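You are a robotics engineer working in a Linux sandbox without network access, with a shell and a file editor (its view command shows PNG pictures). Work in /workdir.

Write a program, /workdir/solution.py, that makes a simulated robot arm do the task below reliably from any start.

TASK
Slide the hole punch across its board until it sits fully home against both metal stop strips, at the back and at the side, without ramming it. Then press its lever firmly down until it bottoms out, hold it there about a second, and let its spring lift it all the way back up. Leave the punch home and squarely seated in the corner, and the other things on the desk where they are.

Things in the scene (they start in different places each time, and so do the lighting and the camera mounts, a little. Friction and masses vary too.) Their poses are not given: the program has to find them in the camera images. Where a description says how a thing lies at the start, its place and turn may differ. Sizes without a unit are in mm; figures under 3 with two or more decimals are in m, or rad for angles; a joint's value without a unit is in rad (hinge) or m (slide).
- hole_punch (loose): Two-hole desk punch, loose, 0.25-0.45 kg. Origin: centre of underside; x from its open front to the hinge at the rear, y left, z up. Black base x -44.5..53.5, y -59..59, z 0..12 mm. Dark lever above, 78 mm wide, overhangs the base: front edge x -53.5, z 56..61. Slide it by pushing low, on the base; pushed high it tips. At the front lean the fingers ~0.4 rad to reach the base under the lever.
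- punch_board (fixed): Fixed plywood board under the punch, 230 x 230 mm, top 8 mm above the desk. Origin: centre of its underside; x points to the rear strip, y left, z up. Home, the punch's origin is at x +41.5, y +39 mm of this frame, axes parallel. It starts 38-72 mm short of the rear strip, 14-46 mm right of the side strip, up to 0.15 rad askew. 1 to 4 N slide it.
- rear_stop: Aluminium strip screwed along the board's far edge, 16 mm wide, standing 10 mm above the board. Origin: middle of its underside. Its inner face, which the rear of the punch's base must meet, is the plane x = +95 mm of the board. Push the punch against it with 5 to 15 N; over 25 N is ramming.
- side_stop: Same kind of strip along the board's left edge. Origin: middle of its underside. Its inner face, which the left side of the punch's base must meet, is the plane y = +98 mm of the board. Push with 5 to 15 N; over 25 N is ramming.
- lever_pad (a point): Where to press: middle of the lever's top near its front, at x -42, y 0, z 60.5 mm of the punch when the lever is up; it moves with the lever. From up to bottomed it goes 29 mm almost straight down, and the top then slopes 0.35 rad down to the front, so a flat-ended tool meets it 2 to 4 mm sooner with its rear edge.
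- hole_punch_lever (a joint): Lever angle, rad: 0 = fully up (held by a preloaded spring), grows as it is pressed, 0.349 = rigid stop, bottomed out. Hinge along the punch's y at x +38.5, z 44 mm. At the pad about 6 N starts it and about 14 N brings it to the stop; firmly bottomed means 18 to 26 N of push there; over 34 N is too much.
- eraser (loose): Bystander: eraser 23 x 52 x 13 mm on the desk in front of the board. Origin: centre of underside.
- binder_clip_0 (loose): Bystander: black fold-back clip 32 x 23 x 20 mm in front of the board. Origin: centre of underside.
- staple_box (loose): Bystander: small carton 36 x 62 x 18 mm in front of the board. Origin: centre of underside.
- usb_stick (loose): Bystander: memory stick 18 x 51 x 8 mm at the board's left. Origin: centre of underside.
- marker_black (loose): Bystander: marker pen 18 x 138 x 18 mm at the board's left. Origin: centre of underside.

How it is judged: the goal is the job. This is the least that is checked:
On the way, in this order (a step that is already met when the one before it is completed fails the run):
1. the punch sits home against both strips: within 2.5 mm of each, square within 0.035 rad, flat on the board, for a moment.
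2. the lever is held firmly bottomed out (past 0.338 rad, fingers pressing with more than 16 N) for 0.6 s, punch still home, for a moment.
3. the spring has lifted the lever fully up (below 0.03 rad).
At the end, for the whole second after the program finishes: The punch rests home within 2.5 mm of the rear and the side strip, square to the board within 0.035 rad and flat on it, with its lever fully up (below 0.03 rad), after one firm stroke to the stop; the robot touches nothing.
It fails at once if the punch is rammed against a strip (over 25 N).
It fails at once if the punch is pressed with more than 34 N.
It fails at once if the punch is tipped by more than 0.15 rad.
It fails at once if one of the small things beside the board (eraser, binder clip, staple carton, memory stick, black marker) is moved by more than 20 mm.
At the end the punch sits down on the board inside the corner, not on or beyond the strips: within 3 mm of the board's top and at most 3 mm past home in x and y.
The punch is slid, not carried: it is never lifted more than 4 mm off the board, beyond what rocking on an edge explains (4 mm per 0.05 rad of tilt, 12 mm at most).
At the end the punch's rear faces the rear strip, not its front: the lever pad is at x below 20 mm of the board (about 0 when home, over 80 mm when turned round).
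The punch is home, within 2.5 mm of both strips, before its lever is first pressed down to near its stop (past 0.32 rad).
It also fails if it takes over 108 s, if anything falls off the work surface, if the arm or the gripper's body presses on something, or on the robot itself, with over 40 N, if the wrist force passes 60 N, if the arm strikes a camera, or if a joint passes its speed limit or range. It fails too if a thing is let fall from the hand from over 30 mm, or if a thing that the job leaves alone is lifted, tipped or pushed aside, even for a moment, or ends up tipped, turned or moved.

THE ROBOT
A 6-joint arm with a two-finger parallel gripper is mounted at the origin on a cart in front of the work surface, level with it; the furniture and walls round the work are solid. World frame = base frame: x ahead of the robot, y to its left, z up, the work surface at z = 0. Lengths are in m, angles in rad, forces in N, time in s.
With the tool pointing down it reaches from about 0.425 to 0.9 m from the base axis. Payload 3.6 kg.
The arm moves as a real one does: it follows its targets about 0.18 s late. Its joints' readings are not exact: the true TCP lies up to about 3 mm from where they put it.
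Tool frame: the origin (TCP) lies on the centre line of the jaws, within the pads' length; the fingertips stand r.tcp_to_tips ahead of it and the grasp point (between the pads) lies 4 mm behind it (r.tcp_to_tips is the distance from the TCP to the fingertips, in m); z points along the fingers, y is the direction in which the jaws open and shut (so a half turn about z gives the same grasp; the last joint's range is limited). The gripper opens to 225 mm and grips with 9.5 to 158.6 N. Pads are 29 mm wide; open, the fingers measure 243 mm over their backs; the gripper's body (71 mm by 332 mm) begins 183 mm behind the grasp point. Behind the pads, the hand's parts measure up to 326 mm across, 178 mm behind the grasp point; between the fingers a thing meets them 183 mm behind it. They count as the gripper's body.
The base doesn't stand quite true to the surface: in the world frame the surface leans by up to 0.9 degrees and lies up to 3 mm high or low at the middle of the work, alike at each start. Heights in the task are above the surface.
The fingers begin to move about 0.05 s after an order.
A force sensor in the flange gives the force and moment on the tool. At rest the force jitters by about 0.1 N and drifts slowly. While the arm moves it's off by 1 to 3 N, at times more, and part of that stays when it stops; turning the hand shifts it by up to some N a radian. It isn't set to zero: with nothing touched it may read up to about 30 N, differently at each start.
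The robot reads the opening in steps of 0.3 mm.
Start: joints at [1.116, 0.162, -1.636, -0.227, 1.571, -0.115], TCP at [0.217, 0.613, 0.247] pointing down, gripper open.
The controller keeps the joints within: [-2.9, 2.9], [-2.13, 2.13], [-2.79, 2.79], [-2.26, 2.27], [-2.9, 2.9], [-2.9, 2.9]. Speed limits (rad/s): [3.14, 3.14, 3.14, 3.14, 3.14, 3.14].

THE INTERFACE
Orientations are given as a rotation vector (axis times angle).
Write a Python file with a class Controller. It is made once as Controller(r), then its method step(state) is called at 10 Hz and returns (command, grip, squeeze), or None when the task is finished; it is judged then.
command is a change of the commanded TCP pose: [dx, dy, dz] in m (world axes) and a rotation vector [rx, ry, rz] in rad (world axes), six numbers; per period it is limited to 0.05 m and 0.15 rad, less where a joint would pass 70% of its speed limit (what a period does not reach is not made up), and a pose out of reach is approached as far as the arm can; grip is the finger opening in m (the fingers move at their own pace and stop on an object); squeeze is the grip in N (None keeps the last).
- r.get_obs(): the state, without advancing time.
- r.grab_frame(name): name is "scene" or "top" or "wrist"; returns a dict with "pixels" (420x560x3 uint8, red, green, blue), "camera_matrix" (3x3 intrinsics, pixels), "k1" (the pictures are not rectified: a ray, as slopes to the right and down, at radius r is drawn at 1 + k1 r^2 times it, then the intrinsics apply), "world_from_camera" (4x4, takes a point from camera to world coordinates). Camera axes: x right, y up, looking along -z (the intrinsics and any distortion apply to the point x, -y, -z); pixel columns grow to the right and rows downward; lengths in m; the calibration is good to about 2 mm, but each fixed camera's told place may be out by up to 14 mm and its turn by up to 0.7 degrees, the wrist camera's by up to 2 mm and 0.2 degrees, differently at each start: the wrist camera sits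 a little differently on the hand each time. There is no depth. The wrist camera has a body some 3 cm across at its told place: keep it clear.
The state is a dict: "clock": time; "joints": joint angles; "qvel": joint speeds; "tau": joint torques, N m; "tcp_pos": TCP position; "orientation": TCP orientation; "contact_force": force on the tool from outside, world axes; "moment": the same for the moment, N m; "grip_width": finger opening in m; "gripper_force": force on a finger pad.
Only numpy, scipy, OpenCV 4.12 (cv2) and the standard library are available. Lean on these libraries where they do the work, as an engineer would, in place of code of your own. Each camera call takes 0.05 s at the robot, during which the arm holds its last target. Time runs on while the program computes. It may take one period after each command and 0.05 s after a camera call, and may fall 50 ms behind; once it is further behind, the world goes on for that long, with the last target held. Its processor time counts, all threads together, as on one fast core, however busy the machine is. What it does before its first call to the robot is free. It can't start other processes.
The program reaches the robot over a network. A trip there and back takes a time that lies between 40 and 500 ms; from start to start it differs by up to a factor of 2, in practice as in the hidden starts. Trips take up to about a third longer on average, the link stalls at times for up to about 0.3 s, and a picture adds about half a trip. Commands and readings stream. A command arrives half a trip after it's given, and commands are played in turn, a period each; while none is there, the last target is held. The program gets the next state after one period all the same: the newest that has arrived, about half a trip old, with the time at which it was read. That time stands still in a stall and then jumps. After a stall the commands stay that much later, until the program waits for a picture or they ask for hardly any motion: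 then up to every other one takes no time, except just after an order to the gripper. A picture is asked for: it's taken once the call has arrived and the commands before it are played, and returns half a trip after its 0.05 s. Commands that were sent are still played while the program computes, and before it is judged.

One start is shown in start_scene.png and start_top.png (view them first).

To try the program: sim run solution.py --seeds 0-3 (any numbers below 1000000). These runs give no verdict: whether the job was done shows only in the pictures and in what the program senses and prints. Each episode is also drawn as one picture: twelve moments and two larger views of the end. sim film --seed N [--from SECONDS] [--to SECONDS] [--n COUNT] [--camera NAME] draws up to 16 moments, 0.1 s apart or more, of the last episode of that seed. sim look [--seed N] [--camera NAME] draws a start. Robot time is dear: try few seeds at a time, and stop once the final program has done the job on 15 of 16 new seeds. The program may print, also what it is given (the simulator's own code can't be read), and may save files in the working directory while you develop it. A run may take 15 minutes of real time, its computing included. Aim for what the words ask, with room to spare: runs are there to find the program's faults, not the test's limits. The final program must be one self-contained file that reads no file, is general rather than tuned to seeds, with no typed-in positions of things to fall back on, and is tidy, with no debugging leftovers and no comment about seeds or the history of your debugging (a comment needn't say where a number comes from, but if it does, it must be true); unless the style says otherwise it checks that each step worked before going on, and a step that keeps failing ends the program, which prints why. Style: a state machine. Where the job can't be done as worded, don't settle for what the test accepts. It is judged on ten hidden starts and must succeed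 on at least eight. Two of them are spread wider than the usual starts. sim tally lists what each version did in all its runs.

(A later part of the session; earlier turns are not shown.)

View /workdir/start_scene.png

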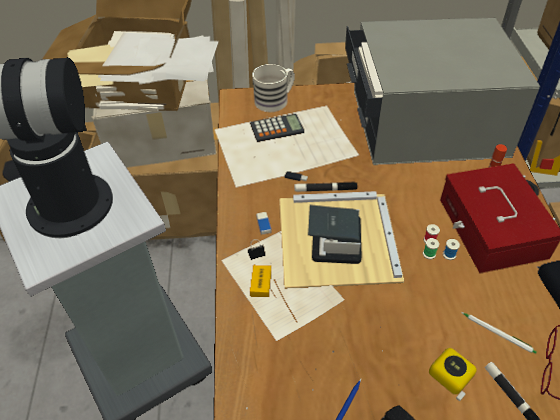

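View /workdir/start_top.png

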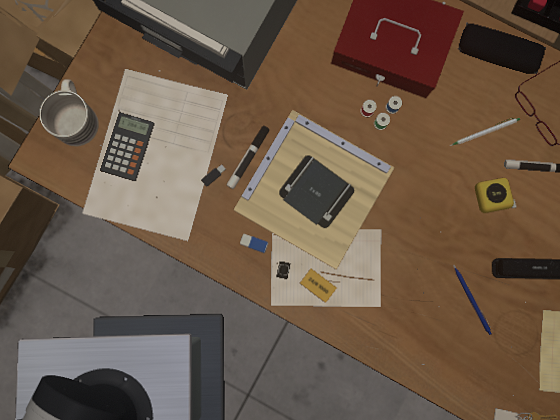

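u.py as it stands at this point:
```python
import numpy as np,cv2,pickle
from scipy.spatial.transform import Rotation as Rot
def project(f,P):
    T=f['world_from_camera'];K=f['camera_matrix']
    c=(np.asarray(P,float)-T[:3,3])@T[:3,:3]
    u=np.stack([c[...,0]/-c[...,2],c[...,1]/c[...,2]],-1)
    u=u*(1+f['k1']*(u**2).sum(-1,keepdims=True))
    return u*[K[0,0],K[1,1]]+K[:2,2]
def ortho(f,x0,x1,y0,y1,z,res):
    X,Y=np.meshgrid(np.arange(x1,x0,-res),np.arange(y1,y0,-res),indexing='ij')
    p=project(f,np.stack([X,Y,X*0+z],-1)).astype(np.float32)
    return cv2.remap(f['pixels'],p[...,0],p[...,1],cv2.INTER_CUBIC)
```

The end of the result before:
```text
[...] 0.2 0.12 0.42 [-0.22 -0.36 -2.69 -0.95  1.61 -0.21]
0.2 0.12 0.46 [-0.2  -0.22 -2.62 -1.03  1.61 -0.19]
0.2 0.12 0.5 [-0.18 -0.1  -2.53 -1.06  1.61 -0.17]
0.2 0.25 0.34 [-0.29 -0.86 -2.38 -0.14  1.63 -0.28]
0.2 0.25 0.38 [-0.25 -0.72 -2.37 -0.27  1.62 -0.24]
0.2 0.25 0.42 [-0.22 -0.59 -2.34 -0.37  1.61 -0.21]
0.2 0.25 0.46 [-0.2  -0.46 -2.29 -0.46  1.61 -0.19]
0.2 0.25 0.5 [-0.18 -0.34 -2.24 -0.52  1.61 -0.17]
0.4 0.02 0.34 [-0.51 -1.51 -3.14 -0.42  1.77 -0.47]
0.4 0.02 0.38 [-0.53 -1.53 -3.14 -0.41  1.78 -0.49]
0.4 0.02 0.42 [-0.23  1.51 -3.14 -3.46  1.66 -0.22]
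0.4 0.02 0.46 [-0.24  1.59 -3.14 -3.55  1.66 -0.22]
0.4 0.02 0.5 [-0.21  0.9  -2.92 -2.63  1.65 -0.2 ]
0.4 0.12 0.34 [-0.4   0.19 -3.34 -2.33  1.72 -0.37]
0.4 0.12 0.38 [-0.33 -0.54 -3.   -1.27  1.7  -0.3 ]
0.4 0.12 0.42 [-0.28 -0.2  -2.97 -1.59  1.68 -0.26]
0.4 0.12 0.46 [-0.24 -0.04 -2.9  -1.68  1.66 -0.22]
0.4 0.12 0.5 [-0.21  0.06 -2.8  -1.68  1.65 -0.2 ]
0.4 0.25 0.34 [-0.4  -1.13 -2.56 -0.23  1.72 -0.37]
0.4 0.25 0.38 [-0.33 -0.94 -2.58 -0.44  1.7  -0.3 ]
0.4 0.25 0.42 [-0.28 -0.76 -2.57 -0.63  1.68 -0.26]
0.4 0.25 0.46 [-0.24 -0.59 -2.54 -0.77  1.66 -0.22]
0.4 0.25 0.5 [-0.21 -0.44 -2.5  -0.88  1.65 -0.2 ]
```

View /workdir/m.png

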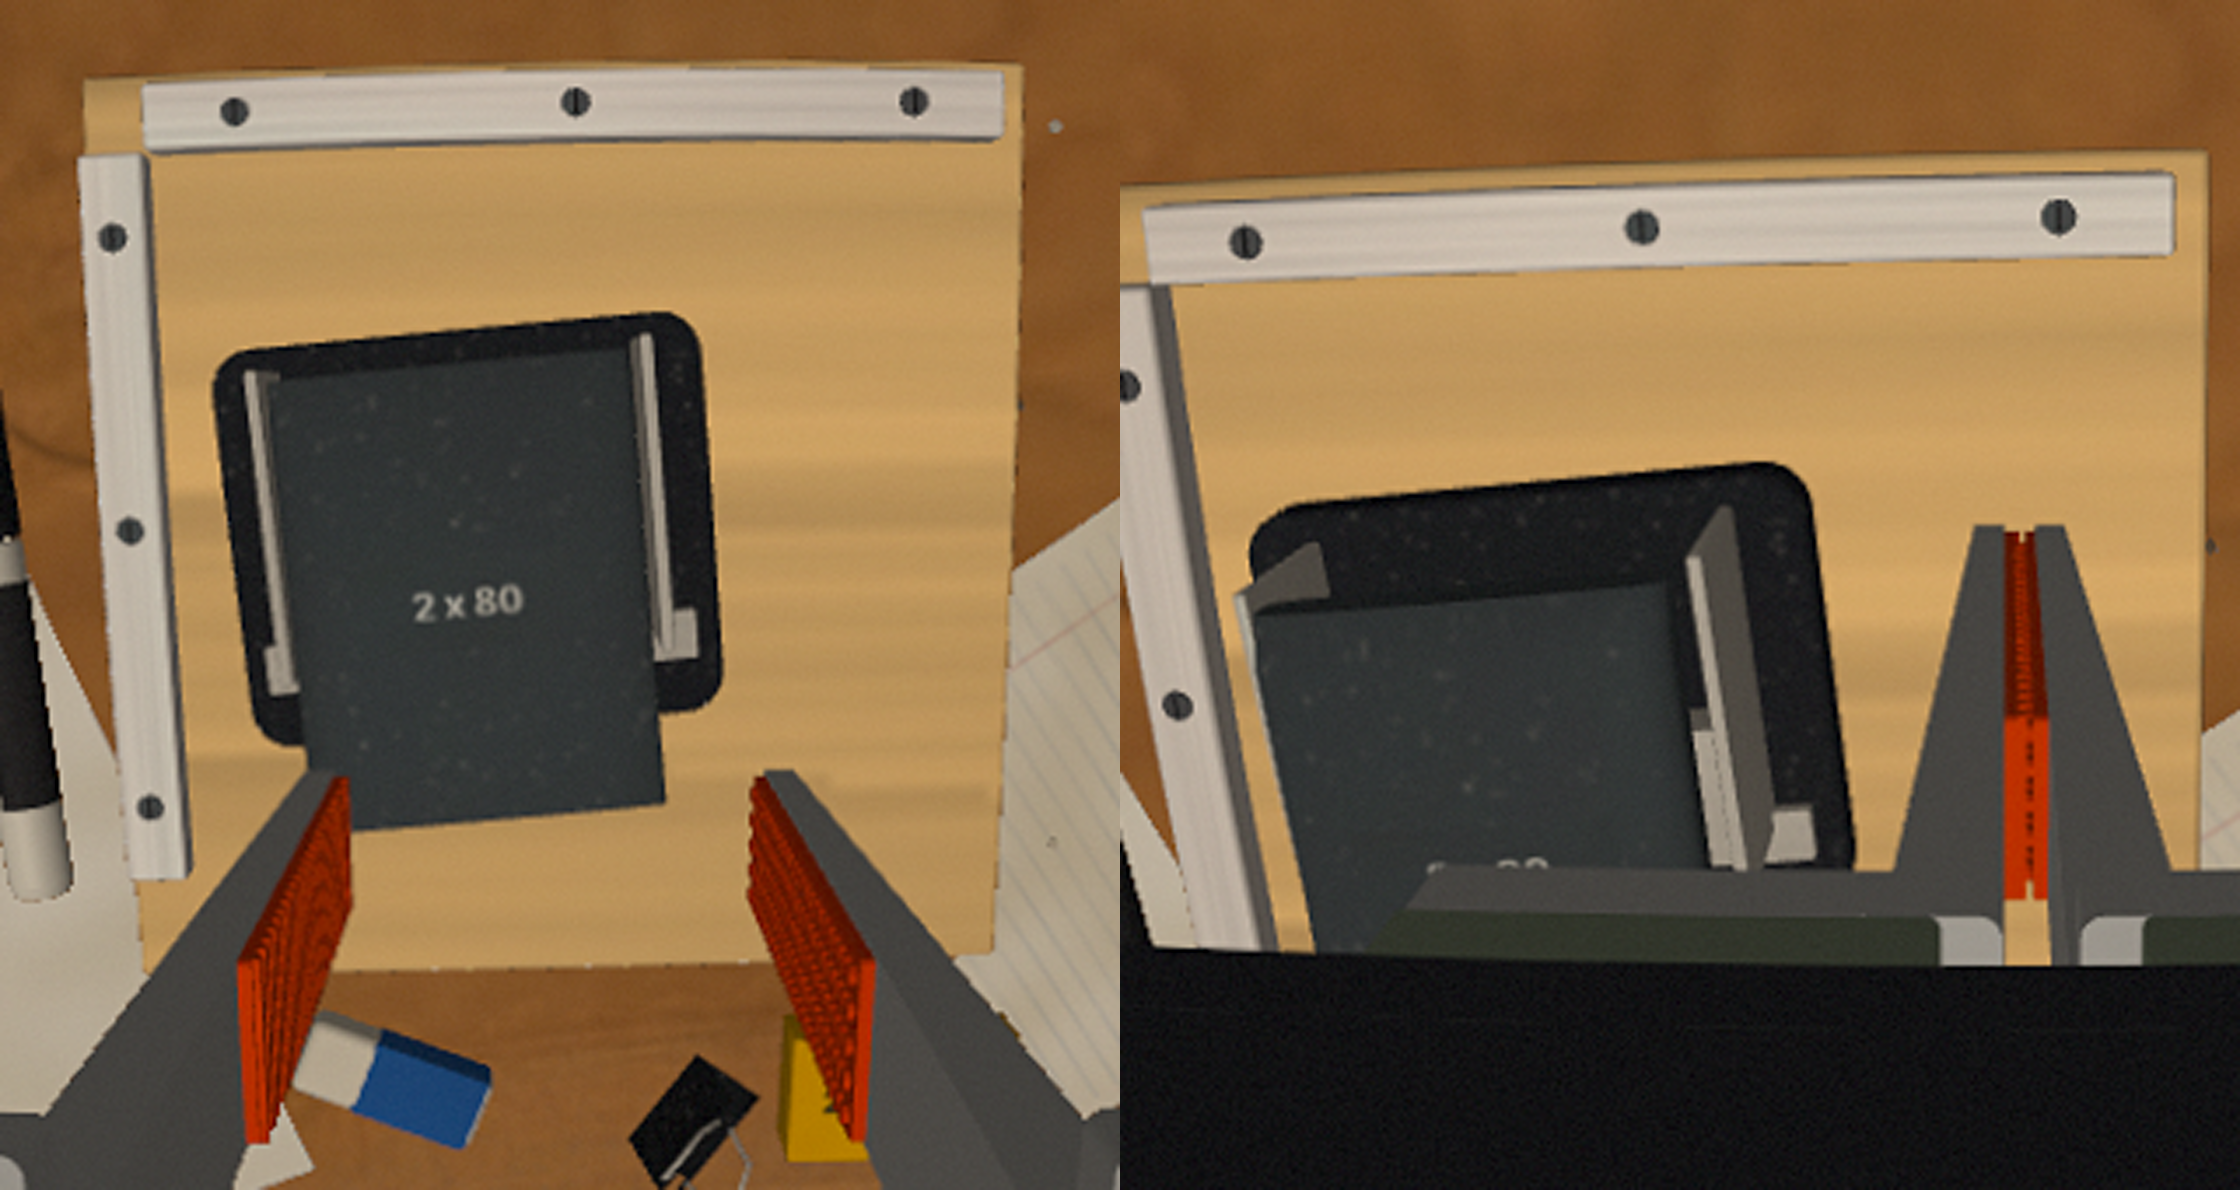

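```bash
cd /workdir; cat > meas.py <<'E'
from u import *
np.set_printoptions(suppress=True,linewidth=200,precision=2)
log,fr=pickle.load(open('d/e1.pkl','rb'))
def ray(f,px):
    K=f['camera_matrix'];u=cv2.undistortPoints(np.float64(px).reshape(-1,1,2),K,np.array([f['k1'],0,0,0]))[:,0]
    return np.c_[u[:,0],-u[:,1],-np.ones(len(u))]@f['world_from_camera'][:3,:3].T
yaw=-0.653; c=np.array([.431,-.322,0]); B=Rot.from_euler('z',yaw)
guess=np.array([[103,75],[103,-10],[103,-90],[70,106],[-10,106],[-75,106]])
from scipy import ndimage as ni
rays={}
for k in 'abcd':
    f=fr[k][0]['wrist'];g=f['pixels'].astype(np.float32).mean(2)
    bh=cv2.morphologyEx(g,cv2.MORPH_BLACKHAT,cv2.getStructuringElement(cv2.MORPH_ELLIPSE,(11,11)))
    lab,n=ni.label(bh>60); cs=np.array(ni.center_of_mass(bh,ni.grey_dilation(lab,size=3),range(1,n+1)))[:,::-1]
    d=ray(f,cs);o=f['world_from_camera'][:3,3];P=o+d*((.018-o[2])/d[:,2])[:,None]
    b=B.inv().apply(P-c)*1e3
    idx=[np.argmin(np.linalg.norm(b[:,:2]-q,axis=1)) for q in guess]
    print(k,b[idx,:2].ravel()); rays[k]=(o,d[idx]/np.linalg.norm(d[idx],axis=1)[:,None])
for i in range(6):
    A=0;y=0
    for k in 'abcd':
        o,d=rays[k];M=np.eye(3)-np.outer(d[i],d[i]);A=A+M;y=y+M@o
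    print(B.inv().apply(np.linalg.solve(A,y)-c)*1e3)
ims=[]
for k,z in (('c',.018),('c',.020)):
    f=fr[k][0]['wrist'];X,Y=np.meshgrid(np.arange(.135,-.135,-.00025),np.arange(.135,-.135,-.00025),indexing='ij')
    p=project(f,(B.apply(np.stack([X,Y,X*0+z],-1).reshape(-1,3))+c).reshape(*X.shape,3)).astype(np.float32)
    ims.append(cv2.remap(f['pixels'],p[...,0],p[...,1],cv2.INTER_CUBIC))
cv2.imwrite('m.png',ims[1][...,::-1])
E
python meas.py
```

View /workdir/m.png

```text
a [ 93.27  73.4   94.96  -6.24  96.26 -85.88  65.03 103.32  -4.8  101.96 -74.53 100.37]
b [ 93.27  73.37  94.81  -6.22  96.06 -85.59  64.89 103.3   -4.83 101.92 -74.46 100.33]
c [ 93.38  73.18  94.8   -6.39  96.07 -85.59  64.92 103.12  -4.78 101.67 -74.41 100.17]
d [ 92.85  72.84  94.31  -6.68  95.45 -86.08  64.45 102.69  -5.32 101.23 -74.11 100.86]
[93.48 73.43 16.63]
[95.11 -6.42 16.15]
[ 96.48 -86.29  15.57]
[ 65.08 103.53  16.24]
[ -4.98 102.17  16.  ]
[-74.14 100.13  19.28]
```

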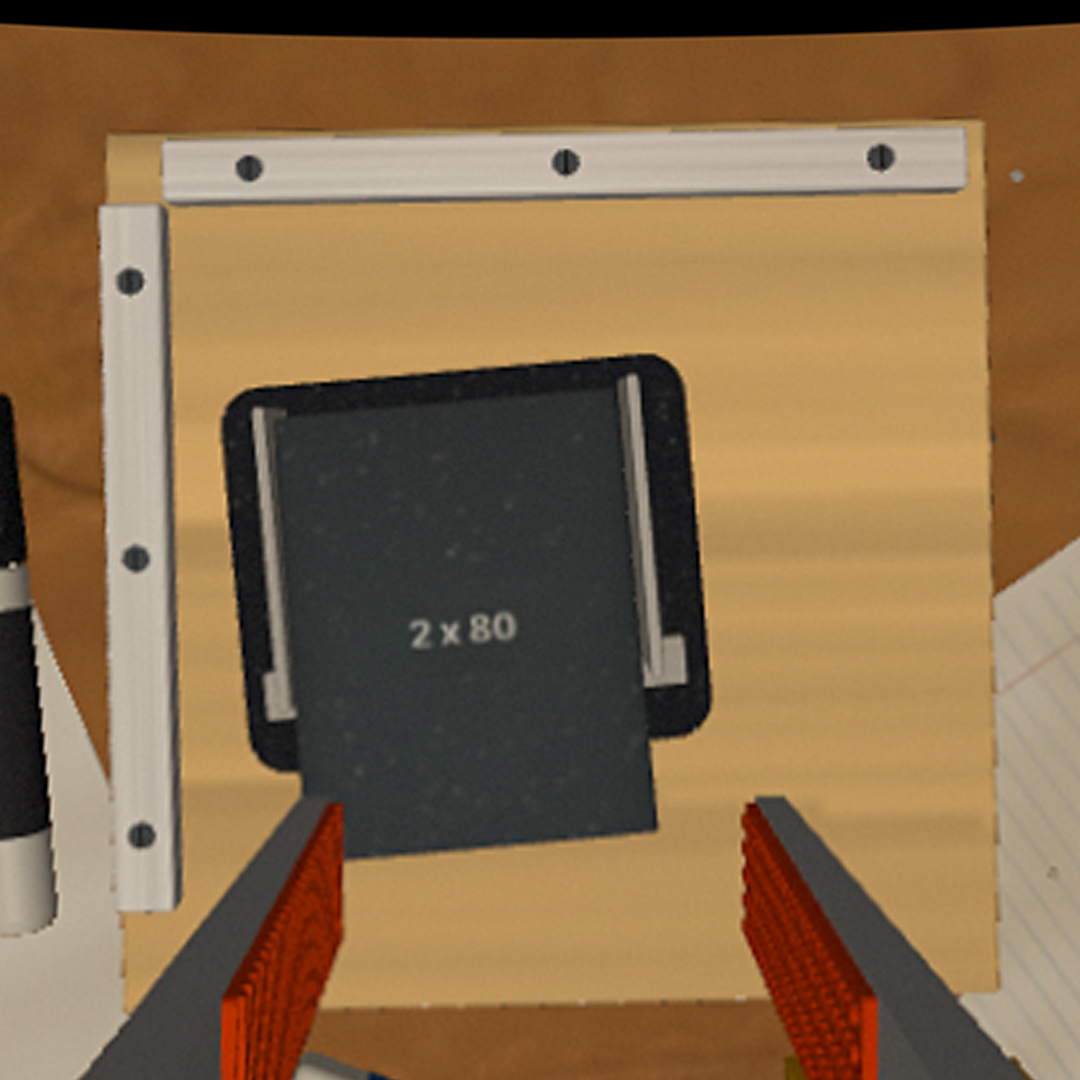

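```bash
cd /workdir; cat > p1_vision.py <<'E'
"""Slide a hole punch home against two stop strips, then press its lever once.

The overhead camera finds the board roughly. The wrist camera then measures the
board (by its six screws) and the punch (by its outline) before and after every
step. Upright fingers push on the punch's base: at the front they straddle the
lever, at the side they are shut. Every contact is finished under force control.
"""
from dataclasses import dataclass

import cv2
import numpy as np
from scipy import ndimage
from scipy.optimize import least_squares
from scipy.spatial import cKDTree
from scipy.spatial.transform import Rotation

MM = 1e-3
X, Y, Z = np.eye(3)

# The board. Its frame is used with the origin raised to the board's top.
BOARD_THICKNESS = 8 * MM
HOME = np.array([41.5, 39.0]) * MM
SCREWS = np.array([[103, 75.5, 10.5], [103, -4.5, 10.5], [103, -84.5, 10.5],
                   [75, 106, 10.5], [5, 106, 10.5], [-65, 106, 10.5]]) * MM

# The punch, in its own frame.
BASE_FRONT, BASE_REAR, BASE_SIDE, BASE_TOP = np.array([-44.5, 53.5, 59, 12]) * MM
HINGE = np.array([38.5, 0, 44]) * MM
LEVER_FRONT, LEVER_TOP = -53.5 * MM, 60.5 * MM
LEVER_STOP = 0.349

# A fingertip: half the pad's width (tool x) and its thickness (tool y).
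FINGER_HALF_WIDTH, FINGER_THICKNESS = 14.5 * MM, 9 * MM


class StepFailed(Exception):
    """A step did not have the effect it should have had."""


@dataclass
class Pose:
    pos: np.ndarray
    rot: Rotation

    @classmethod
    def planar(cls, x, y, yaw, z=0.0):
        return cls(np.array([x, y, z]), Rotation.from_rotvec(yaw * Z))

    @property
    def yaw(self):
        axis = self.rot.apply(X)
        return np.arctan2(axis[1], axis[0])

    def apply(self, points):
        return np.asarray(points) @ self.rot.as_matrix().T + self.pos

    def inv(self):
        return Pose(-self.rot.inv().apply(self.pos), self.rot.inv())

    def __mul__(self, other):
        return Pose(self.apply(other.pos), self.rot * other.rot)


# ------------------------------------------------------------------- vision

class View:
    """One picture with its calibration."""

    def __init__(self, frame):
        self.rgb = frame["pixels"].astype(np.float32)
        self.grey = self.rgb.mean(axis=2)
        self.matrix, self.k1 = np.array(frame["camera_matrix"]), frame["k1"]
        pose = np.array(frame["world_from_camera"])
        self.pose = Pose(pose[:3, 3], Rotation.from_matrix(pose[:3, :3]))

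    def project(self, points):
        local = self.pose.inv().apply(points)
        slopes = local[..., :2] * [-1, 1] / local[..., 2:]
        radius2 = np.minimum((slopes ** 2).sum(axis=-1, keepdims=True), 1.0)
        return slopes * (1 + self.k1 * radius2) * np.diag(self.matrix)[:2] + self.matrix[:2, 2]

    def sample(self, points):
        """Brightness seen at a two-dimensional array of world points."""
        pixels = self.project(points).astype(np.float32)
        return cv2.remap(self.grey, pixels, None, cv2.INTER_LINEAR)

    def footprint(self, height):
        """Bounding box of what the picture shows of a level plane."""
        rows, cols = self.grey.shape
        corners = np.array([[0, 0], [cols, 0], [0, rows], [cols, rows]])
        slopes = (corners - self.matrix[:2, 2]) / np.diag(self.matrix)[:2]
        rays = self.pose.rot.apply(np.c_[slopes * [1, -1], -np.ones(4)])
        hits = self.pose.pos + rays * (height - self.pose.pos[2]) / rays[:, 2:]
        return hits[:, :2].min(axis=0), hits[:, :2].max(axis=0)


def grid(low, high, height, pitch):
    xs, ys = np.meshgrid(np.arange(low[0], high[0], pitch),
                         np.arange(low[1], high[1], pitch), indexing="ij")
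    return np.dstack([xs, ys, np.full_like(xs, height)])


def find_spots(view):
    """World points of the screw-sized dark spots that have a bright surround."""
    height = BOARD_THICKNESS + SCREWS[0, 2]
    points = grid(*view.footprint(height), height, 1.25 * MM)
    image = cv2.GaussianBlur(view.sample(points), (0, 0), 0.8)
    ring = np.zeros((11, 11), np.uint8)
    cv2.circle(ring, (5, 5), 5, 1)
    surround = cv2.erode(image, ring)
    contrast = (surround - image) / (surround + 20)
    peaks = (contrast > 0.15) & (contrast == cv2.dilate(contrast, np.ones((7, 7))))
    return points[peaks]


def match_screws(spots):
    """The board pose that lays the most screws on spots."""
    if len(spots) < 5:
        raise StepFailed("the board's screws are not in the picture")
    tree = cKDTree(spots[:, :2])
    spans = spots[None, :, :2] - spots[:, None, :2]
    best_cost, best, found = np.inf, None, 0
    for first, second in ((0, 2), (3, 5)):
        model = (SCREWS[second] - SCREWS[first])[:2]
        fits = abs(np.linalg.norm(spans, axis=2) - np.linalg.norm(model)) < 6 * MM
        for i, j in np.argwhere(fits):
            yaw = np.arctan2(*spans[i, j, ::-1]) - np.arctan2(*model[::-1])
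            pose = Pose.planar(0, 0, yaw)
            pose.pos = (spots[i] + spots[j]) / 2 - pose.apply(SCREWS[[first, second]].mean(axis=0))
            misses = np.minimum(tree.query(pose.apply(SCREWS)[:, :2])[0], 6 * MM)
            if misses.sum() < best_cost:
                best_cost, best, found = misses.sum(), pose, (misses < 6 * MM).sum()
    if found < 5:
        raise StepFailed("the board's screw pattern was not found")
    return best


def spot_centre(view, point):
    """Sub-pixel picture position of the dark spot near a world point."""
    patch = grid((-6 * MM, -6 * MM), (6.1 * MM, 6.1 * MM), 0.0, 0.25 * MM)
    inside = np.linalg.norm(patch, axis=2) < 5.5 * MM
    for _ in range(4):
        values = view.sample(point + patch)
        dark, bright = np.percentile(values[inside], [3, 80])
        if dark > 0.7 * bright:
            return np.full(2, np.nan)
        weights = inside * np.clip((bright - values) / (bright - dark) - 0.2, 0, 0.5)
        point = point + np.tensordot(weights, patch, 2) / weights.sum()
    return view.project(point)


def measure_board(view):
    """Full pose of the board, from the screws in a close picture."""
    rough = match_screws(find_spots(view))
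    seen = np.array([spot_centre(view, point) for point in rough.apply(SCREWS)])
    valid = np.isfinite(seen[:, 0])

    def pose(params):
        return rough * Pose(params[:3], Rotation.from_rotvec(params[3:]))

    def residuals(params):
        errors = view.project(pose(params).apply(SCREWS[valid])) - seen[valid]
        return np.r_[errors.ravel() / 0.15, params[3:5] / 0.007]

    fit = least_squares(residuals, np.zeros(6), loss="soft_l1", x_scale=MM)
    if valid.sum() < 5 or abs(fit.fun).max() > 8:
        raise StepFailed("the screws do not fit the board's pattern")
    return pose(fit.x)


def rough_punch(view, board):
    """Pose of the punch on the board, from the box round the largest dark patch."""
    points = grid((-110 * MM, -110 * MM), (98 * MM, 101 * MM), BASE_TOP, MM)
    image = view.sample(board.apply(points))
    dark = image < 0.5 * np.percentile(image, 75)
    dark = cv2.morphologyEx(dark.astype(np.uint8), cv2.MORPH_CLOSE, np.ones((9, 9)))
    labels, count = ndimage.label(dark)
    if count == 0:
        raise StepFailed("there is no punch on the board")
    patch = points[labels == 1 + np.bincount(labels.ravel())[1:].argmax()][:, :2]
    rear_part = patch[patch[:, 0] > patch[:, 0].max() - 80 * MM]
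    angle = np.radians(cv2.minAreaRect((rear_part / MM).astype(np.float32))[2])
    pose = Pose.planar(0, 0, (angle + np.pi / 4) % (np.pi / 2) - np.pi / 4)
    local = rear_part @ pose.rot.as_matrix()[:2, :2]
    pose.pos = pose.apply([local[:, 0].max() - BASE_REAR,
                           (local[:, 1].max() + local[:, 1].min()) / 2, 0])
    return pose


def edge_offsets(view, points, normals, reach):
    """How far along each normal the picture turns from dark to bright (nan: nowhere)."""
    steps = np.arange(-reach, reach, 0.2 * MM)
    profiles = view.sample(points[:, None] + steps[:, None] * normals[:, None])
    rise = ndimage.gaussian_filter1d(profiles, 2.5, axis=1, order=1)
    offsets = np.full(len(points), np.nan)
    for i, (profile, slope) in enumerate(zip(profiles, rise)):
        peak = slope.argmax()
        near = slice(peak - 7, peak + 8)
        if 7 <= peak < len(steps) - 8 and profile[peak + 7] > 1.7 * profile[peak - 7]:
            offsets[i] = np.average(steps[near], weights=np.maximum(slope[near], 0))
    return offsets


def base_outline(camera):
    """Points and outward normals on the base's silhouette, for a camera in the punch's frame."""
    along = np.linspace(BASE_FRONT + 13 * MM, BASE_REAR - 13 * MM, 24)
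    across = np.linspace(-1, 1, 30) * (BASE_SIDE - 13 * MM)
    points = np.array([[x, side * BASE_SIDE, 0] for side in (1, -1) for x in along]
                      + [[BASE_REAR, y, 0] for y in across])
    normals = np.repeat([Y, -Y, X], [len(along), len(along), len(across)], axis=0)
    points[((camera - points) * normals).sum(axis=1) < 0, 2] = BASE_TOP
    return points, normals


def measure_punch(view, board):
    """Pose of the punch on the board, from the side and rear edges of its base."""
    punch = rough_punch(view, board)
    for reach in (6 * MM, 4 * MM, 3 * MM):
        world = board * punch
        points, normals = base_outline(world.inv().apply(view.pose.pos))
        offsets = edge_offsets(view, world.apply(points), world.rot.apply(normals), reach)
        valid = np.isfinite(offsets)
        if valid.mean() < 0.6 or valid[normals[:, 0] > 0].mean() < 0.5:
            raise StepFailed("the punch's outline is not clear")
        motion = np.c_[normals[:, :2], np.cross(points, normals)[:, 2]][valid]
        fit = least_squares(lambda p: (motion @ p - offsets[valid]) / MM, np.zeros(3),
                            loss="soft_l1", f_scale=0.3, x_scale=MM)
        punch = punch * Pose.planar(*fit.x)
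    if np.median(abs(fit.fun)) > 1.0:
        raise StepFailed("the dark shape on the board does not fit the punch")
    return punch


def on_lever(point, angle):
    """Where a point of the raised lever lies in the punch's frame at a lever angle."""
    return HINGE + Rotation.from_rotvec(-angle * Y).apply(point - HINGE)


def measure_lever(view, punch):
    """Lever angle, from where its front edge is seen; punch is a world pose."""
    edge = np.array([[LEVER_FRONT, y, LEVER_TOP] for y in np.linspace(-30, 30, 20) * MM])
    outward = np.tile(punch.rot.apply(-X), (len(edge), 1))
    offsets = edge_offsets(view, punch.apply(edge), outward, 9 * MM)
    if np.isfinite(offsets).mean() < 0.5:
        raise StepFailed("the lever's front edge is not clear")
    camera = punch.inv().apply(view.pose.pos)
    angles = np.linspace(-0.1, LEVER_STOP, 50)
    rays = np.array([on_lever(edge.mean(axis=0), angle) for angle in angles]) - camera
    seen_at = camera[0] + rays[:, 0] * (LEVER_TOP - camera[2]) / rays[:, 2]
    return np.interp(LEVER_FRONT - np.nanmedian(offsets), seen_at, angles)
E
cat > tv.py <<'E'
from p1_vision import *
import pickle,time
np.set_printoptions(suppress=True,linewidth=200,precision=2)
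log,fr=pickle.load(open('d/e1.pkl','rb'))
f,o=pickle.load(open('d/e0.pkl','rb'))
t=time.time();v=View(f['top']);s=find_spots(v);b=match_screws(s);print(len(s),b.pos,b.yaw,time.time()-t)
for k in 'abcd':
    t=time.time();v=View(fr[k][0]['wrist']);b=measure_board(v);p=measure_punch(v,b)
    print(k,b.pos*1e3,b.rot.as_euler('ZYX')*1e3,p.pos*1e3,p.yaw,time.time()-t)
    w=b*p;pts,n=base_outline(w.inv().apply(v.pose.pos));off=edge_offsets(v,w.apply(pts),w.rot.apply(n),.003)*1e3
    print(np.nanmean(off[:24]),np.nanmean(off[24:48]),np.nanstd(off),np.isnan(off).sum(), 'lever',measure_lever(v,w))
    print((np.array([spot_centre(v,q) for q in b.apply(SCREWS)])-v.project(b.apply(SCREWS))).ravel())
E
python tv.py
```

```text
32 [ 0.43 -0.32  0.01] -0.6590037427183111 0.18442320823669434
a [ 422.36 -320.14    5.2 ] [-633.97   -0.97    2.44] [-2.33 22.03  0.  ] 0.06936236012467528 0.09495830535888672
-0.39013240803994287 -0.38170220957567497 0.2159196588109293 0 lever -0.016650737335723555
[-0.    0.02 -0.01 -0.06 -0.01  0.09 -0.02 -0.1  -0.05  0.01  0.12  0.03]
b [ 422.51 -320.15    4.67] [-633.58   -2.97    9.55] [-2.54 22.08  0.  ] 0.06870890435016763 0.07310628890991211
-0.3295925144912297 -0.3222439864339888 0.1758231970099028 0 lever 0.01140530213376531
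[-0.   -0.07  0.   -0.05 -0.02  0.1  -0.01 -0.   -0.05  0.01  0.11  0.02]
c [ 422.47 -320.34    4.62] [-633.22   -2.85   11.99] [-2.52 22.11  0.  ] 0.06807893626437131 0.08983016014099121
-0.33431690165105304 -0.3267910811335852 0.1751633887950545 0 lever -0.004575674792787693
[ 0.01 -0.05  0.01 -0.09 -0.02  0.1  -0.02  0.01 -0.02  0.02  0.06  0.01]
d [ 421.42 -321.64    5.45] [-621.58    0.99   34.63] [ 0.74 23.7   0.  ] 0.06262099626764327 0.10147666931152344
-0.6553901293705386 -0.5249619315937221 0.325533206049729 4 lever -0.1
[ 0.    0.06 -0.43 -0.    0.08  0.07  0.07 -0.08 -0.69 -0.55  0.05 -0.24]
```

```bash
cd /workdir; python - <<'E'
s=open('p1_vision.py').read()
s=s.replace('''        motion = np.c_[normals[:, :2], np.cross(points, normals)[:, 2]][valid]
        fit = least_squares(lambda p: (motion @ p - offsets[valid]) / MM, np.zeros(3),
                            loss="soft_l1", f_scale=0.3, x_scale=MM)
        punch = punch * Pose.planar(*fit.x)
''','''        # Unknowns: x, y, yaw and a shift that blur gives to all edges alike.
        motion = np.c_[normals[:, :2], np.cross(points, normals)[:, 2], np.ones(len(points))]
        fit = least_squares(lambda p: (motion @ p - offsets)[valid] / MM, np.zeros(4),
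                            loss="soft_l1", f_scale=0.3, x_scale=MM)
        punch = punch * Pose.planar(*fit.x[:3])
''').replace("if np.median(abs(fit.fun)) > 1.0:","if np.median(abs(fit.fun)) > 1.0 or abs(fit.x[3]) > 2 * MM:")
open('p1_vision.py','w').write(s)
E
cat > e2_ctl.py <<'E'

import pickle
DOWN=Rotation.from_rotvec(np.pi*X)
class Controller:
    def __init__(s,r):
        s.r=r; s.log=[]; s.fr={}; s.g=s.run(); s.c=None; s.grip=0; s.tag=''
    def step(s,st):
        s.st=st
        if s.c is None: s.c=Pose(st['tcp_pos'].copy(),Rotation.from_rotvec(st['orientation']))
        try: n=next(s.g)
        except StopIteration:
            pickle.dump((s.log,s.fr),open('d/e2.pkl','wb')); return None
        c=np.r_[n.pos-s.c.pos,(n.rot*s.c.rot.inv()).as_rotvec()]; s.c=n
        s.log.append((st,n.pos.copy(),n.rot.as_rotvec(),s.tag))
        return c,s.grip,40
    def mv(s,g,T):
        p0,R0=s.c.pos,s.c.rot; w=(g.rot*R0.inv()).as_rotvec(); n=int(T*10)
        for i in range(1,n+1):
            a=(1-np.cos(np.pi*i/n))/2
            yield Pose(p0+a*(g.pos-p0),Rotation.from_rotvec(a*w)*R0)
    def wait(s,n):
        for i in range(n): yield s.c
    def H(s,x,y,z,yaw=0):
        return Pose(s.b.apply([x,y,z+.008]),Rotation.from_rotvec((s.b.yaw+yaw)*Z)*DOWN)
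    def look(s,k):
        s.tag='look'
        yield from s.wait(4)
        f=s.r.grab_frame('wrist'); s.fr[k]=f; v=View(f)
        s.b=measure_board(v); s.p=measure_punch(v,s.b); s.fr[k+'b']=(s.b.pos,s.b.rot.as_rotvec())
        print(k,s.st['clock'],s.b.pos*1e3,s.b.rot.as_euler('ZYX'),s.p.pos[:2]*1e3-HOME*1e3,s.p.yaw)
    def creep(s,d,v,F,L,tag):
        s.tag=tag
        yield from s.wait(8); f0=s.st['contact_force']; n=0
        while -(s.st['contact_force']-f0)@d<F and n*v*.1<L:
            n+=1; yield Pose(s.c.pos+d*v*.1,s.c.rot)
        yield from s.wait(15)
    def run(s):
        s.b=match_screws(find_spots(View(s.r.grab_frame('top'))))
        g=s.H(-.047,.01,.155); c=s.c
        a0=np.arctan2(c.pos[1],c.pos[0]); r0=np.hypot(*c.pos[:2])
        t=g.pos; a1=np.arctan2(t[1],t[0]); r1=np.hypot(*t[:2]); w=(g.rot*c.rot.inv()).as_rotvec()
        for i in range(1,31):
            a=(1-np.cos(np.pi*i/30))/2; an=a0+a*(a1-a0); r=r0+a*(r1-r0)
            yield Pose(np.array([r*np.cos(an),r*np.sin(an),c.pos[2]+a**3*(t[2]-c.pos[2])]),Rotation.from_rotvec(a*w)*c.rot)
        yield from s.look('1')
        s.grip=.086; s.tag='desc'
        q=s.p.apply([BASE_FRONT-FINGER_HALF_WIDTH-.011,0,0])
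        yield from s.mv(s.H(q[0],q[1],.08,s.p.yaw),1.2)
        yield from s.mv(s.H(q[0],q[1],.005,s.p.yaw),1.5)
        yield from s.creep(-Z,.0015,2,.01,'touch')
        dz=s.b.inv().apply(s.st['tcp_pos'])[2]-.008; print('dz',dz)
        s.tag='fast'
        yield from s.mv(s.H(q[0],q[1],.004+dz,s.p.yaw),.8)
        e=HOME[0]+BASE_FRONT-FINGER_HALF_WIDTH
        yield from s.mv(s.H(e-.005,s.p.pos[1],.004+dz),3.5)
        yield from s.creep(s.b.rot.apply(X),.001,6,.012,'rear')
        print('rear',s.b.inv().apply(s.st['tcp_pos'])[0]-e); s.tag='back'
        s.fr['rear']=s.r.grab_frame('wrist')
        yield from s.mv(s.H(e-.012,s.p.pos[1],.004+dz),.8)
        yield from s.mv(s.H(e-.015,s.p.pos[1],.08),1)
        s.grip=0
        yield from s.mv(s.H(-.037,.03,.12),.8)
        yield from s.look('2')
        y=s.p.pos[1]-BASE_SIDE-FINGER_THICKNESS-.009; x=s.p.pos[0]+.005; s.tag='desc'
        yield from s.mv(s.H(x,y,.085),1.2)
        yield from s.mv(s.H(x,y,.004+dz),1.5)
        e=HOME[1]-BASE_SIDE-FINGER_THICKNESS; s.tag='fast'
        yield from s.mv(s.H(x,e-.005,.004+dz),2.5)
        yield from s.creep(s.b.rot.apply(Y),.001,6,.012,'side')
        print('side',s.b.inv().apply(s.st['tcp_pos'])[1]-e); s.tag='back'
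        yield from s.mv(s.H(x,e-.01,.004+dz),.8)
        yield from s.mv(s.H(x,e-.01,.085),1)
        yield from s.mv(s.H(-.037,.03,.12),1.2)
        yield from s.look('3')
        pt=np.array([-.037,0,LEVER_TOP]); s.tag='desc'
        def L(a):
            q=s.p.apply(on_lever(pt,a)-X*FINGER_HALF_WIDTH); return s.H(q[0],q[1],q[2]+dz)
        g=L(0)
        yield from s.mv(Pose(g.pos+.005*Z,g.rot),1.5)
        s.tag='lever'
        yield from s.wait(8); f0=s.st['contact_force']
        yield from s.mv(g,1.5)
        for a in np.linspace(0,.29,35): yield L(a)
        while (s.st['contact_force']-f0)[2]<18 and a<.45:
            a+=.0001/.077; yield L(a)
        yield from s.wait(15)
        s.tag='release'
        for b in (1+np.cos(np.linspace(0,np.pi,40)))/2: yield L(-.04+b*(a+.04))
        yield from s.mv(s.H(-.037,.03,.12),1.2)
        yield from s.look('4')
E
cat p1_vision.py e2_ctl.py > e2.py; sim run e2.py --seeds 1
cat > pl.py <<'E'
import pickle,sys,numpy as np,cv2
from scipy.spatial.transform import Rotation as Rot
np.set_printoptions(suppress=True,linewidth=200,precision=2)
log,fr=pickle.load(open('d/e2.pkl','rb'));bp,br=fr['1b'];B=Rot.from_rotvec(br).inv()
last=None
for st,p,R,tag in log:
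    if tag!=last: print('--',tag); last=tag; f0=st['contact_force'] if tag in('touch','lever') else (f0 if tag not in ('','look','desc') else st['contact_force'])
    if tag in ('touch','rear','side','lever','release'): print('%.2f'%st['clock'],B.apply(p-bp)*1e3,B.apply(st['tcp_pos']-bp)*1e3,B.apply(st['contact_force']-f0).round(1))
E
python pl.py > d/o.txt; wc d/o.txt; sed -n '1,260p' d/o.txt
```

```bash
cd /workdir; sed -n '261,500p' d/o.txt
```

```text
seed 1: stopped at 3.84 s: the program stopped with an error, or used up its computing time (3.84 s, 0.05 s of it while the program computed)
  peaks (forces smoothed over 0.04 s; joint_speed as a share of its limit): {'wrist_N': 2.52, 'joint_speed': 0.32}
  printed:
    Traceback (most recent call last):
      File "/workdir/e2.py", line 261, in step
        try: n=next(s.g)
               ~~~~^^^^^
      File "/workdir/e2.py", line 296, in run
        yield from s.look('1')
      File "/workdir/e2.py", line 280, in look
        s.b=measure_board(v); s.p=measure_punch(v,s.b); s.fr[k+'b']=(s.b.pos,s.b.rot.as_rotvec())
            ~~~~~~~~~~~~~^^^
      File "/workdir/e2.py", line 154, in measure_board
        rough = match_screws(find_spots(view))
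      File "/workdir/e2.py", line 134, in match_screws
        raise StepFailed("the board's screw pattern was not found")
    program.StepFailed: the board's screw pattern was not found
seed 1 drawn, picture: /workdir/pics/film_3_1.png
1 run
0 0 0 d/o.txt
Traceback (most recent call last):
  File "/workdir/pl.py", line 4, in <module>
    log,fr=pickle.load(open('d/e2.pkl','rb'));bp,br=fr['1b'];B=Rot.from_rotvec(br).inv()
                       ~~~~^^^^^^^^^^^^^^^^^
FileNotFoundError: [Errno 2] No such file or directory: 'd/e2.pkl'
```

View /workdir/pics/film_3_1.png

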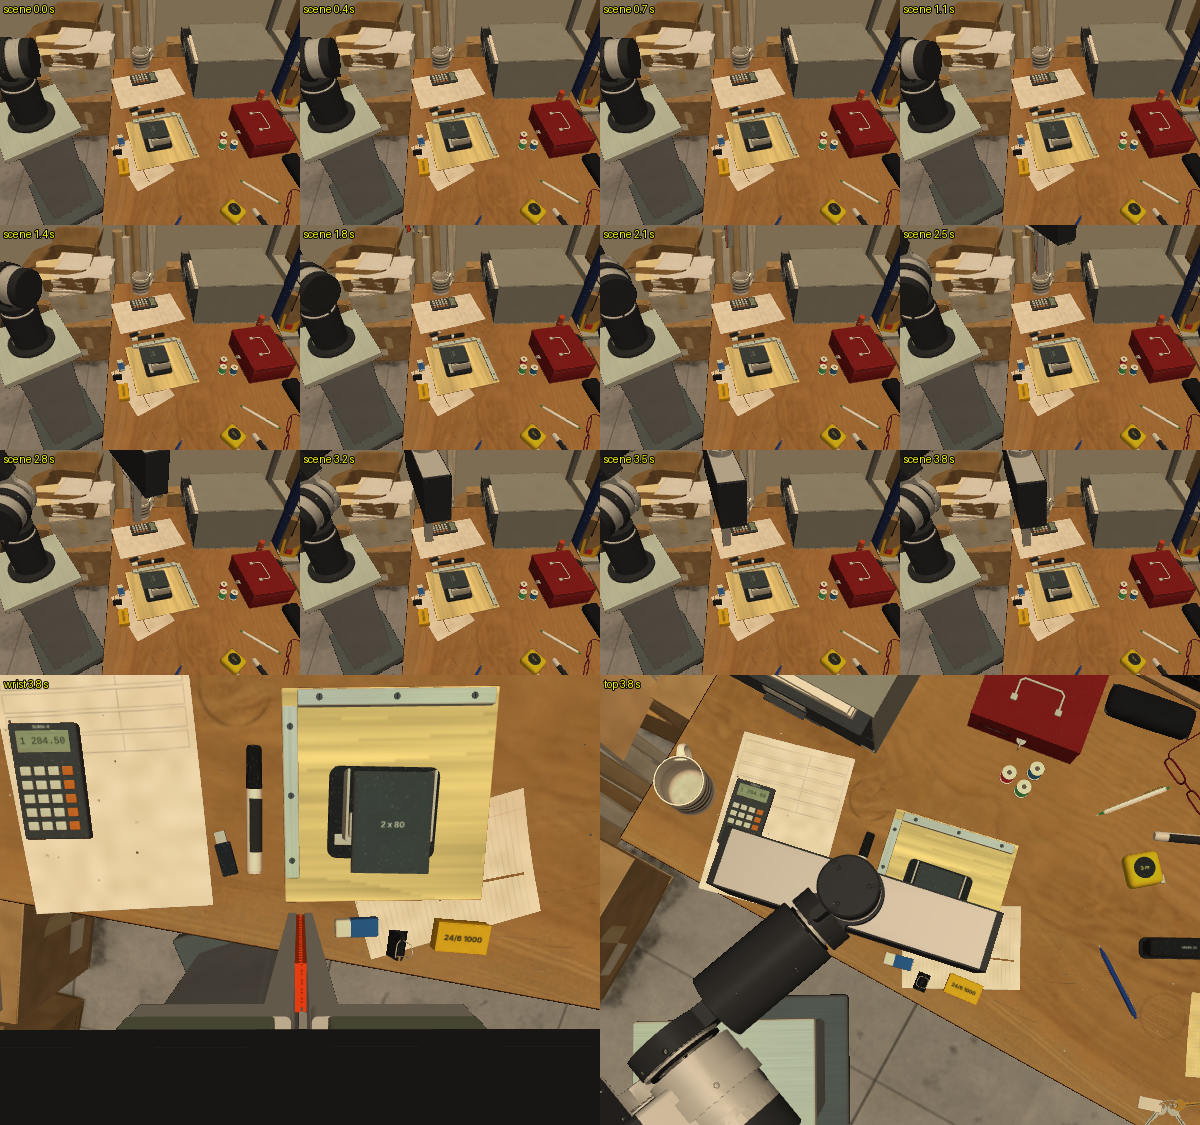

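```bash
cd /workdir; sed -i 's/range(1,31)/range(1,46)/; s/np.pi\*i\/30/np.pi*i\/45/' e2_ctl.py
cat > e3_ctl.py <<'E'

import time
def look(s,k):
    yield from s.wait(4)
    pickle.dump((s.top,s.r.grab_frame('wrist'),s.st),open('d/v_%d.pkl'%time.time_ns(),'wb'))
    raise StepFailed('x')
def step(s,st,old=Controller.step):
    try: return old(s,st)
    except StepFailed as e: print(e); return None
Controller.look=look; Controller.step=step
E
sed -i "s/s.b=match_screws(find_spots(View(s.r.grab_frame('top'))))/s.top=s.r.grab_frame('top'); s.b=match_screws(find_spots(View(s.top)))/" e2_ctl.py
cat p1_vision.py e2_ctl.py e3_ctl.py > e3.py; sim run e3.py --seeds 1-6
cat > tv.py <<'E'
from p1_vision import *
import pickle,time,glob
np.set_printoptions(suppress=True,linewidth=200,precision=2)
ims=[]
for n in sorted(glob.glob('d/v_*.pkl')):
    top,w,st=pickle.load(open(n,'rb'))
    for f in (top,w):
        v=View(f);s=find_spots(v);im=f['pixels'].copy()
        for q in v.project(s): cv2.circle(im,tuple(q.astype(int)),6,(255,0,0),1)
        ims.append(im)
    try:
        r=match_screws(find_spots(View(top)));b=measure_board(v);p=measure_punch(v,b)
        print(r.pos*1e3,b.pos*1e3,b.rot.as_euler('ZYX')*1e3,(p.pos[:2]-HOME)*1e3,p.yaw)
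        print('   ',(np.array([spot_centre(v,q) for q in b.apply(SCREWS)])-v.project(b.apply(SCREWS))).ravel())
    except StepFailed as e: print(e)
cv2.imwrite('m.png',np.vstack([np.hstack(ims[i:i+4]) for i in range(0,12,4)])[...,::-1])
E
python tv.py
```

View /workdir/m.png

```text
seed 1: ran (6.67 s, 0.07 s of it while the program computed)
  peaks (forces smoothed over 0.04 s; joint_speed as a share of its limit): {'wrist_N': 1.52, 'joint_speed': 0.23}
  printed:
    x
seed 2: ran (6.71 s, 0.08 s of it while the program computed)
  peaks (forces smoothed over 0.04 s; joint_speed as a share of its limit): {'wrist_N': 1.45, 'joint_speed': 0.21}
  printed:
    x
seed 3: ran (6.68 s, 0.05 s of it while the program computed)
  peaks (forces smoothed over 0.04 s; joint_speed as a share of its limit): {'wrist_N': 1.47, 'joint_speed': 0.23}
  printed:
    x
seed 4: ran (6.73 s, 0.08 s of it while the program computed)
  peaks (forces smoothed over 0.04 s; joint_speed as a share of its limit): {'wrist_N': 1.51, 'joint_speed': 0.23}
  printed:
    x
seed 5: ran (6.67 s, 0.05 s of it while the program computed)
  peaks (forces smoothed over 0.04 s; joint_speed as a share of its limit): {'wrist_N': 1.36, 'joint_speed': 0.21}
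  printed:
    x
seed 6: ran (6.72 s, 0.06 s of it while the program computed)
  peaks (forces smoothed over 0.04 s; joint_speed as a share of its limit): {'wrist_N': 1.42, 'joint_speed': 0.22}
  printed:
    x
seed 1 drawn, picture: /workdir/pics/film_9_1.png
seed 2 drawn, picture: /workdir/pics/film_9_2.png
seed 3 drawn, picture: /workdir/pics/film_9_3.png
seed 4 drawn, picture: /workdir/pics/film_9_4.png
seed 5 drawn, picture: /workdir/pics/film_9_5.png
seed 6 drawn, picture: /workdir/pics/film_9_6.png
6 run
[ 366.05 -367.04    8.  ] [ 375.64 -381.75    4.04] [-307.2    -0.49    5.05] [-60.65 -32.31] -0.02812756606129039
    [-0.04 -0.03  0.03  0.09 -0.01  0.   -0.07 -0.04  0.05 -0.07  0.04  0.05]
[ 475.98 -384.84    8.  ] [ 460.46 -387.5     4.11] [-609.95   -2.91    2.55] [-50.75 -22.71] -0.13314503657821827
    [-0.05 -0.04  0.03 -0.01 -0.01  0.06 -0.04 -0.01  0.04  0.    0.03  0.  ]
[ 384.81 -377.68    8.  ] [ 397.26 -385.49    2.43] [-610.15   -1.63    5.64] [-50.66 -33.96] -0.09756926318135759
    [-0.07 -0.04 -0.01  0.04 -0.01  0.04 -0.01 -0.11  0.07  0.03  0.03  0.03]
[ 395.98 -451.31    8.  ] [ 394.11 -438.2     4.77] [-436.45   -2.25    4.13] [-68.   -32.24] -0.10272739885260938
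    [-0.02 -0.09  0.03 -0.02 -0.03  0.05 -0.01  0.02  0.01  0.04  0.03 -0.  ]
[ 450.55 -366.21    8.  ] [ 453.26 -367.72    3.78] [-541.84   -1.79    5.06] [-69.28 -33.7 ] -0.1364446581458383
    [ 0.01 -0.02  0.02  0.04 -0.02  0.01 -0.05 -0.06 -0.03  0.02  0.08  0.01]
[ 417.3  -381.63    8.  ] [ 417.85 -377.29    5.39] [-508.57   -1.5     6.63] [-37.79 -25.85] -0.05091574927482137
    [-0.05 -0.1  -0.03  0.06 -0.01  0.06  0.01 -0.06 -0.02 -0.02  0.14  0.07]
```

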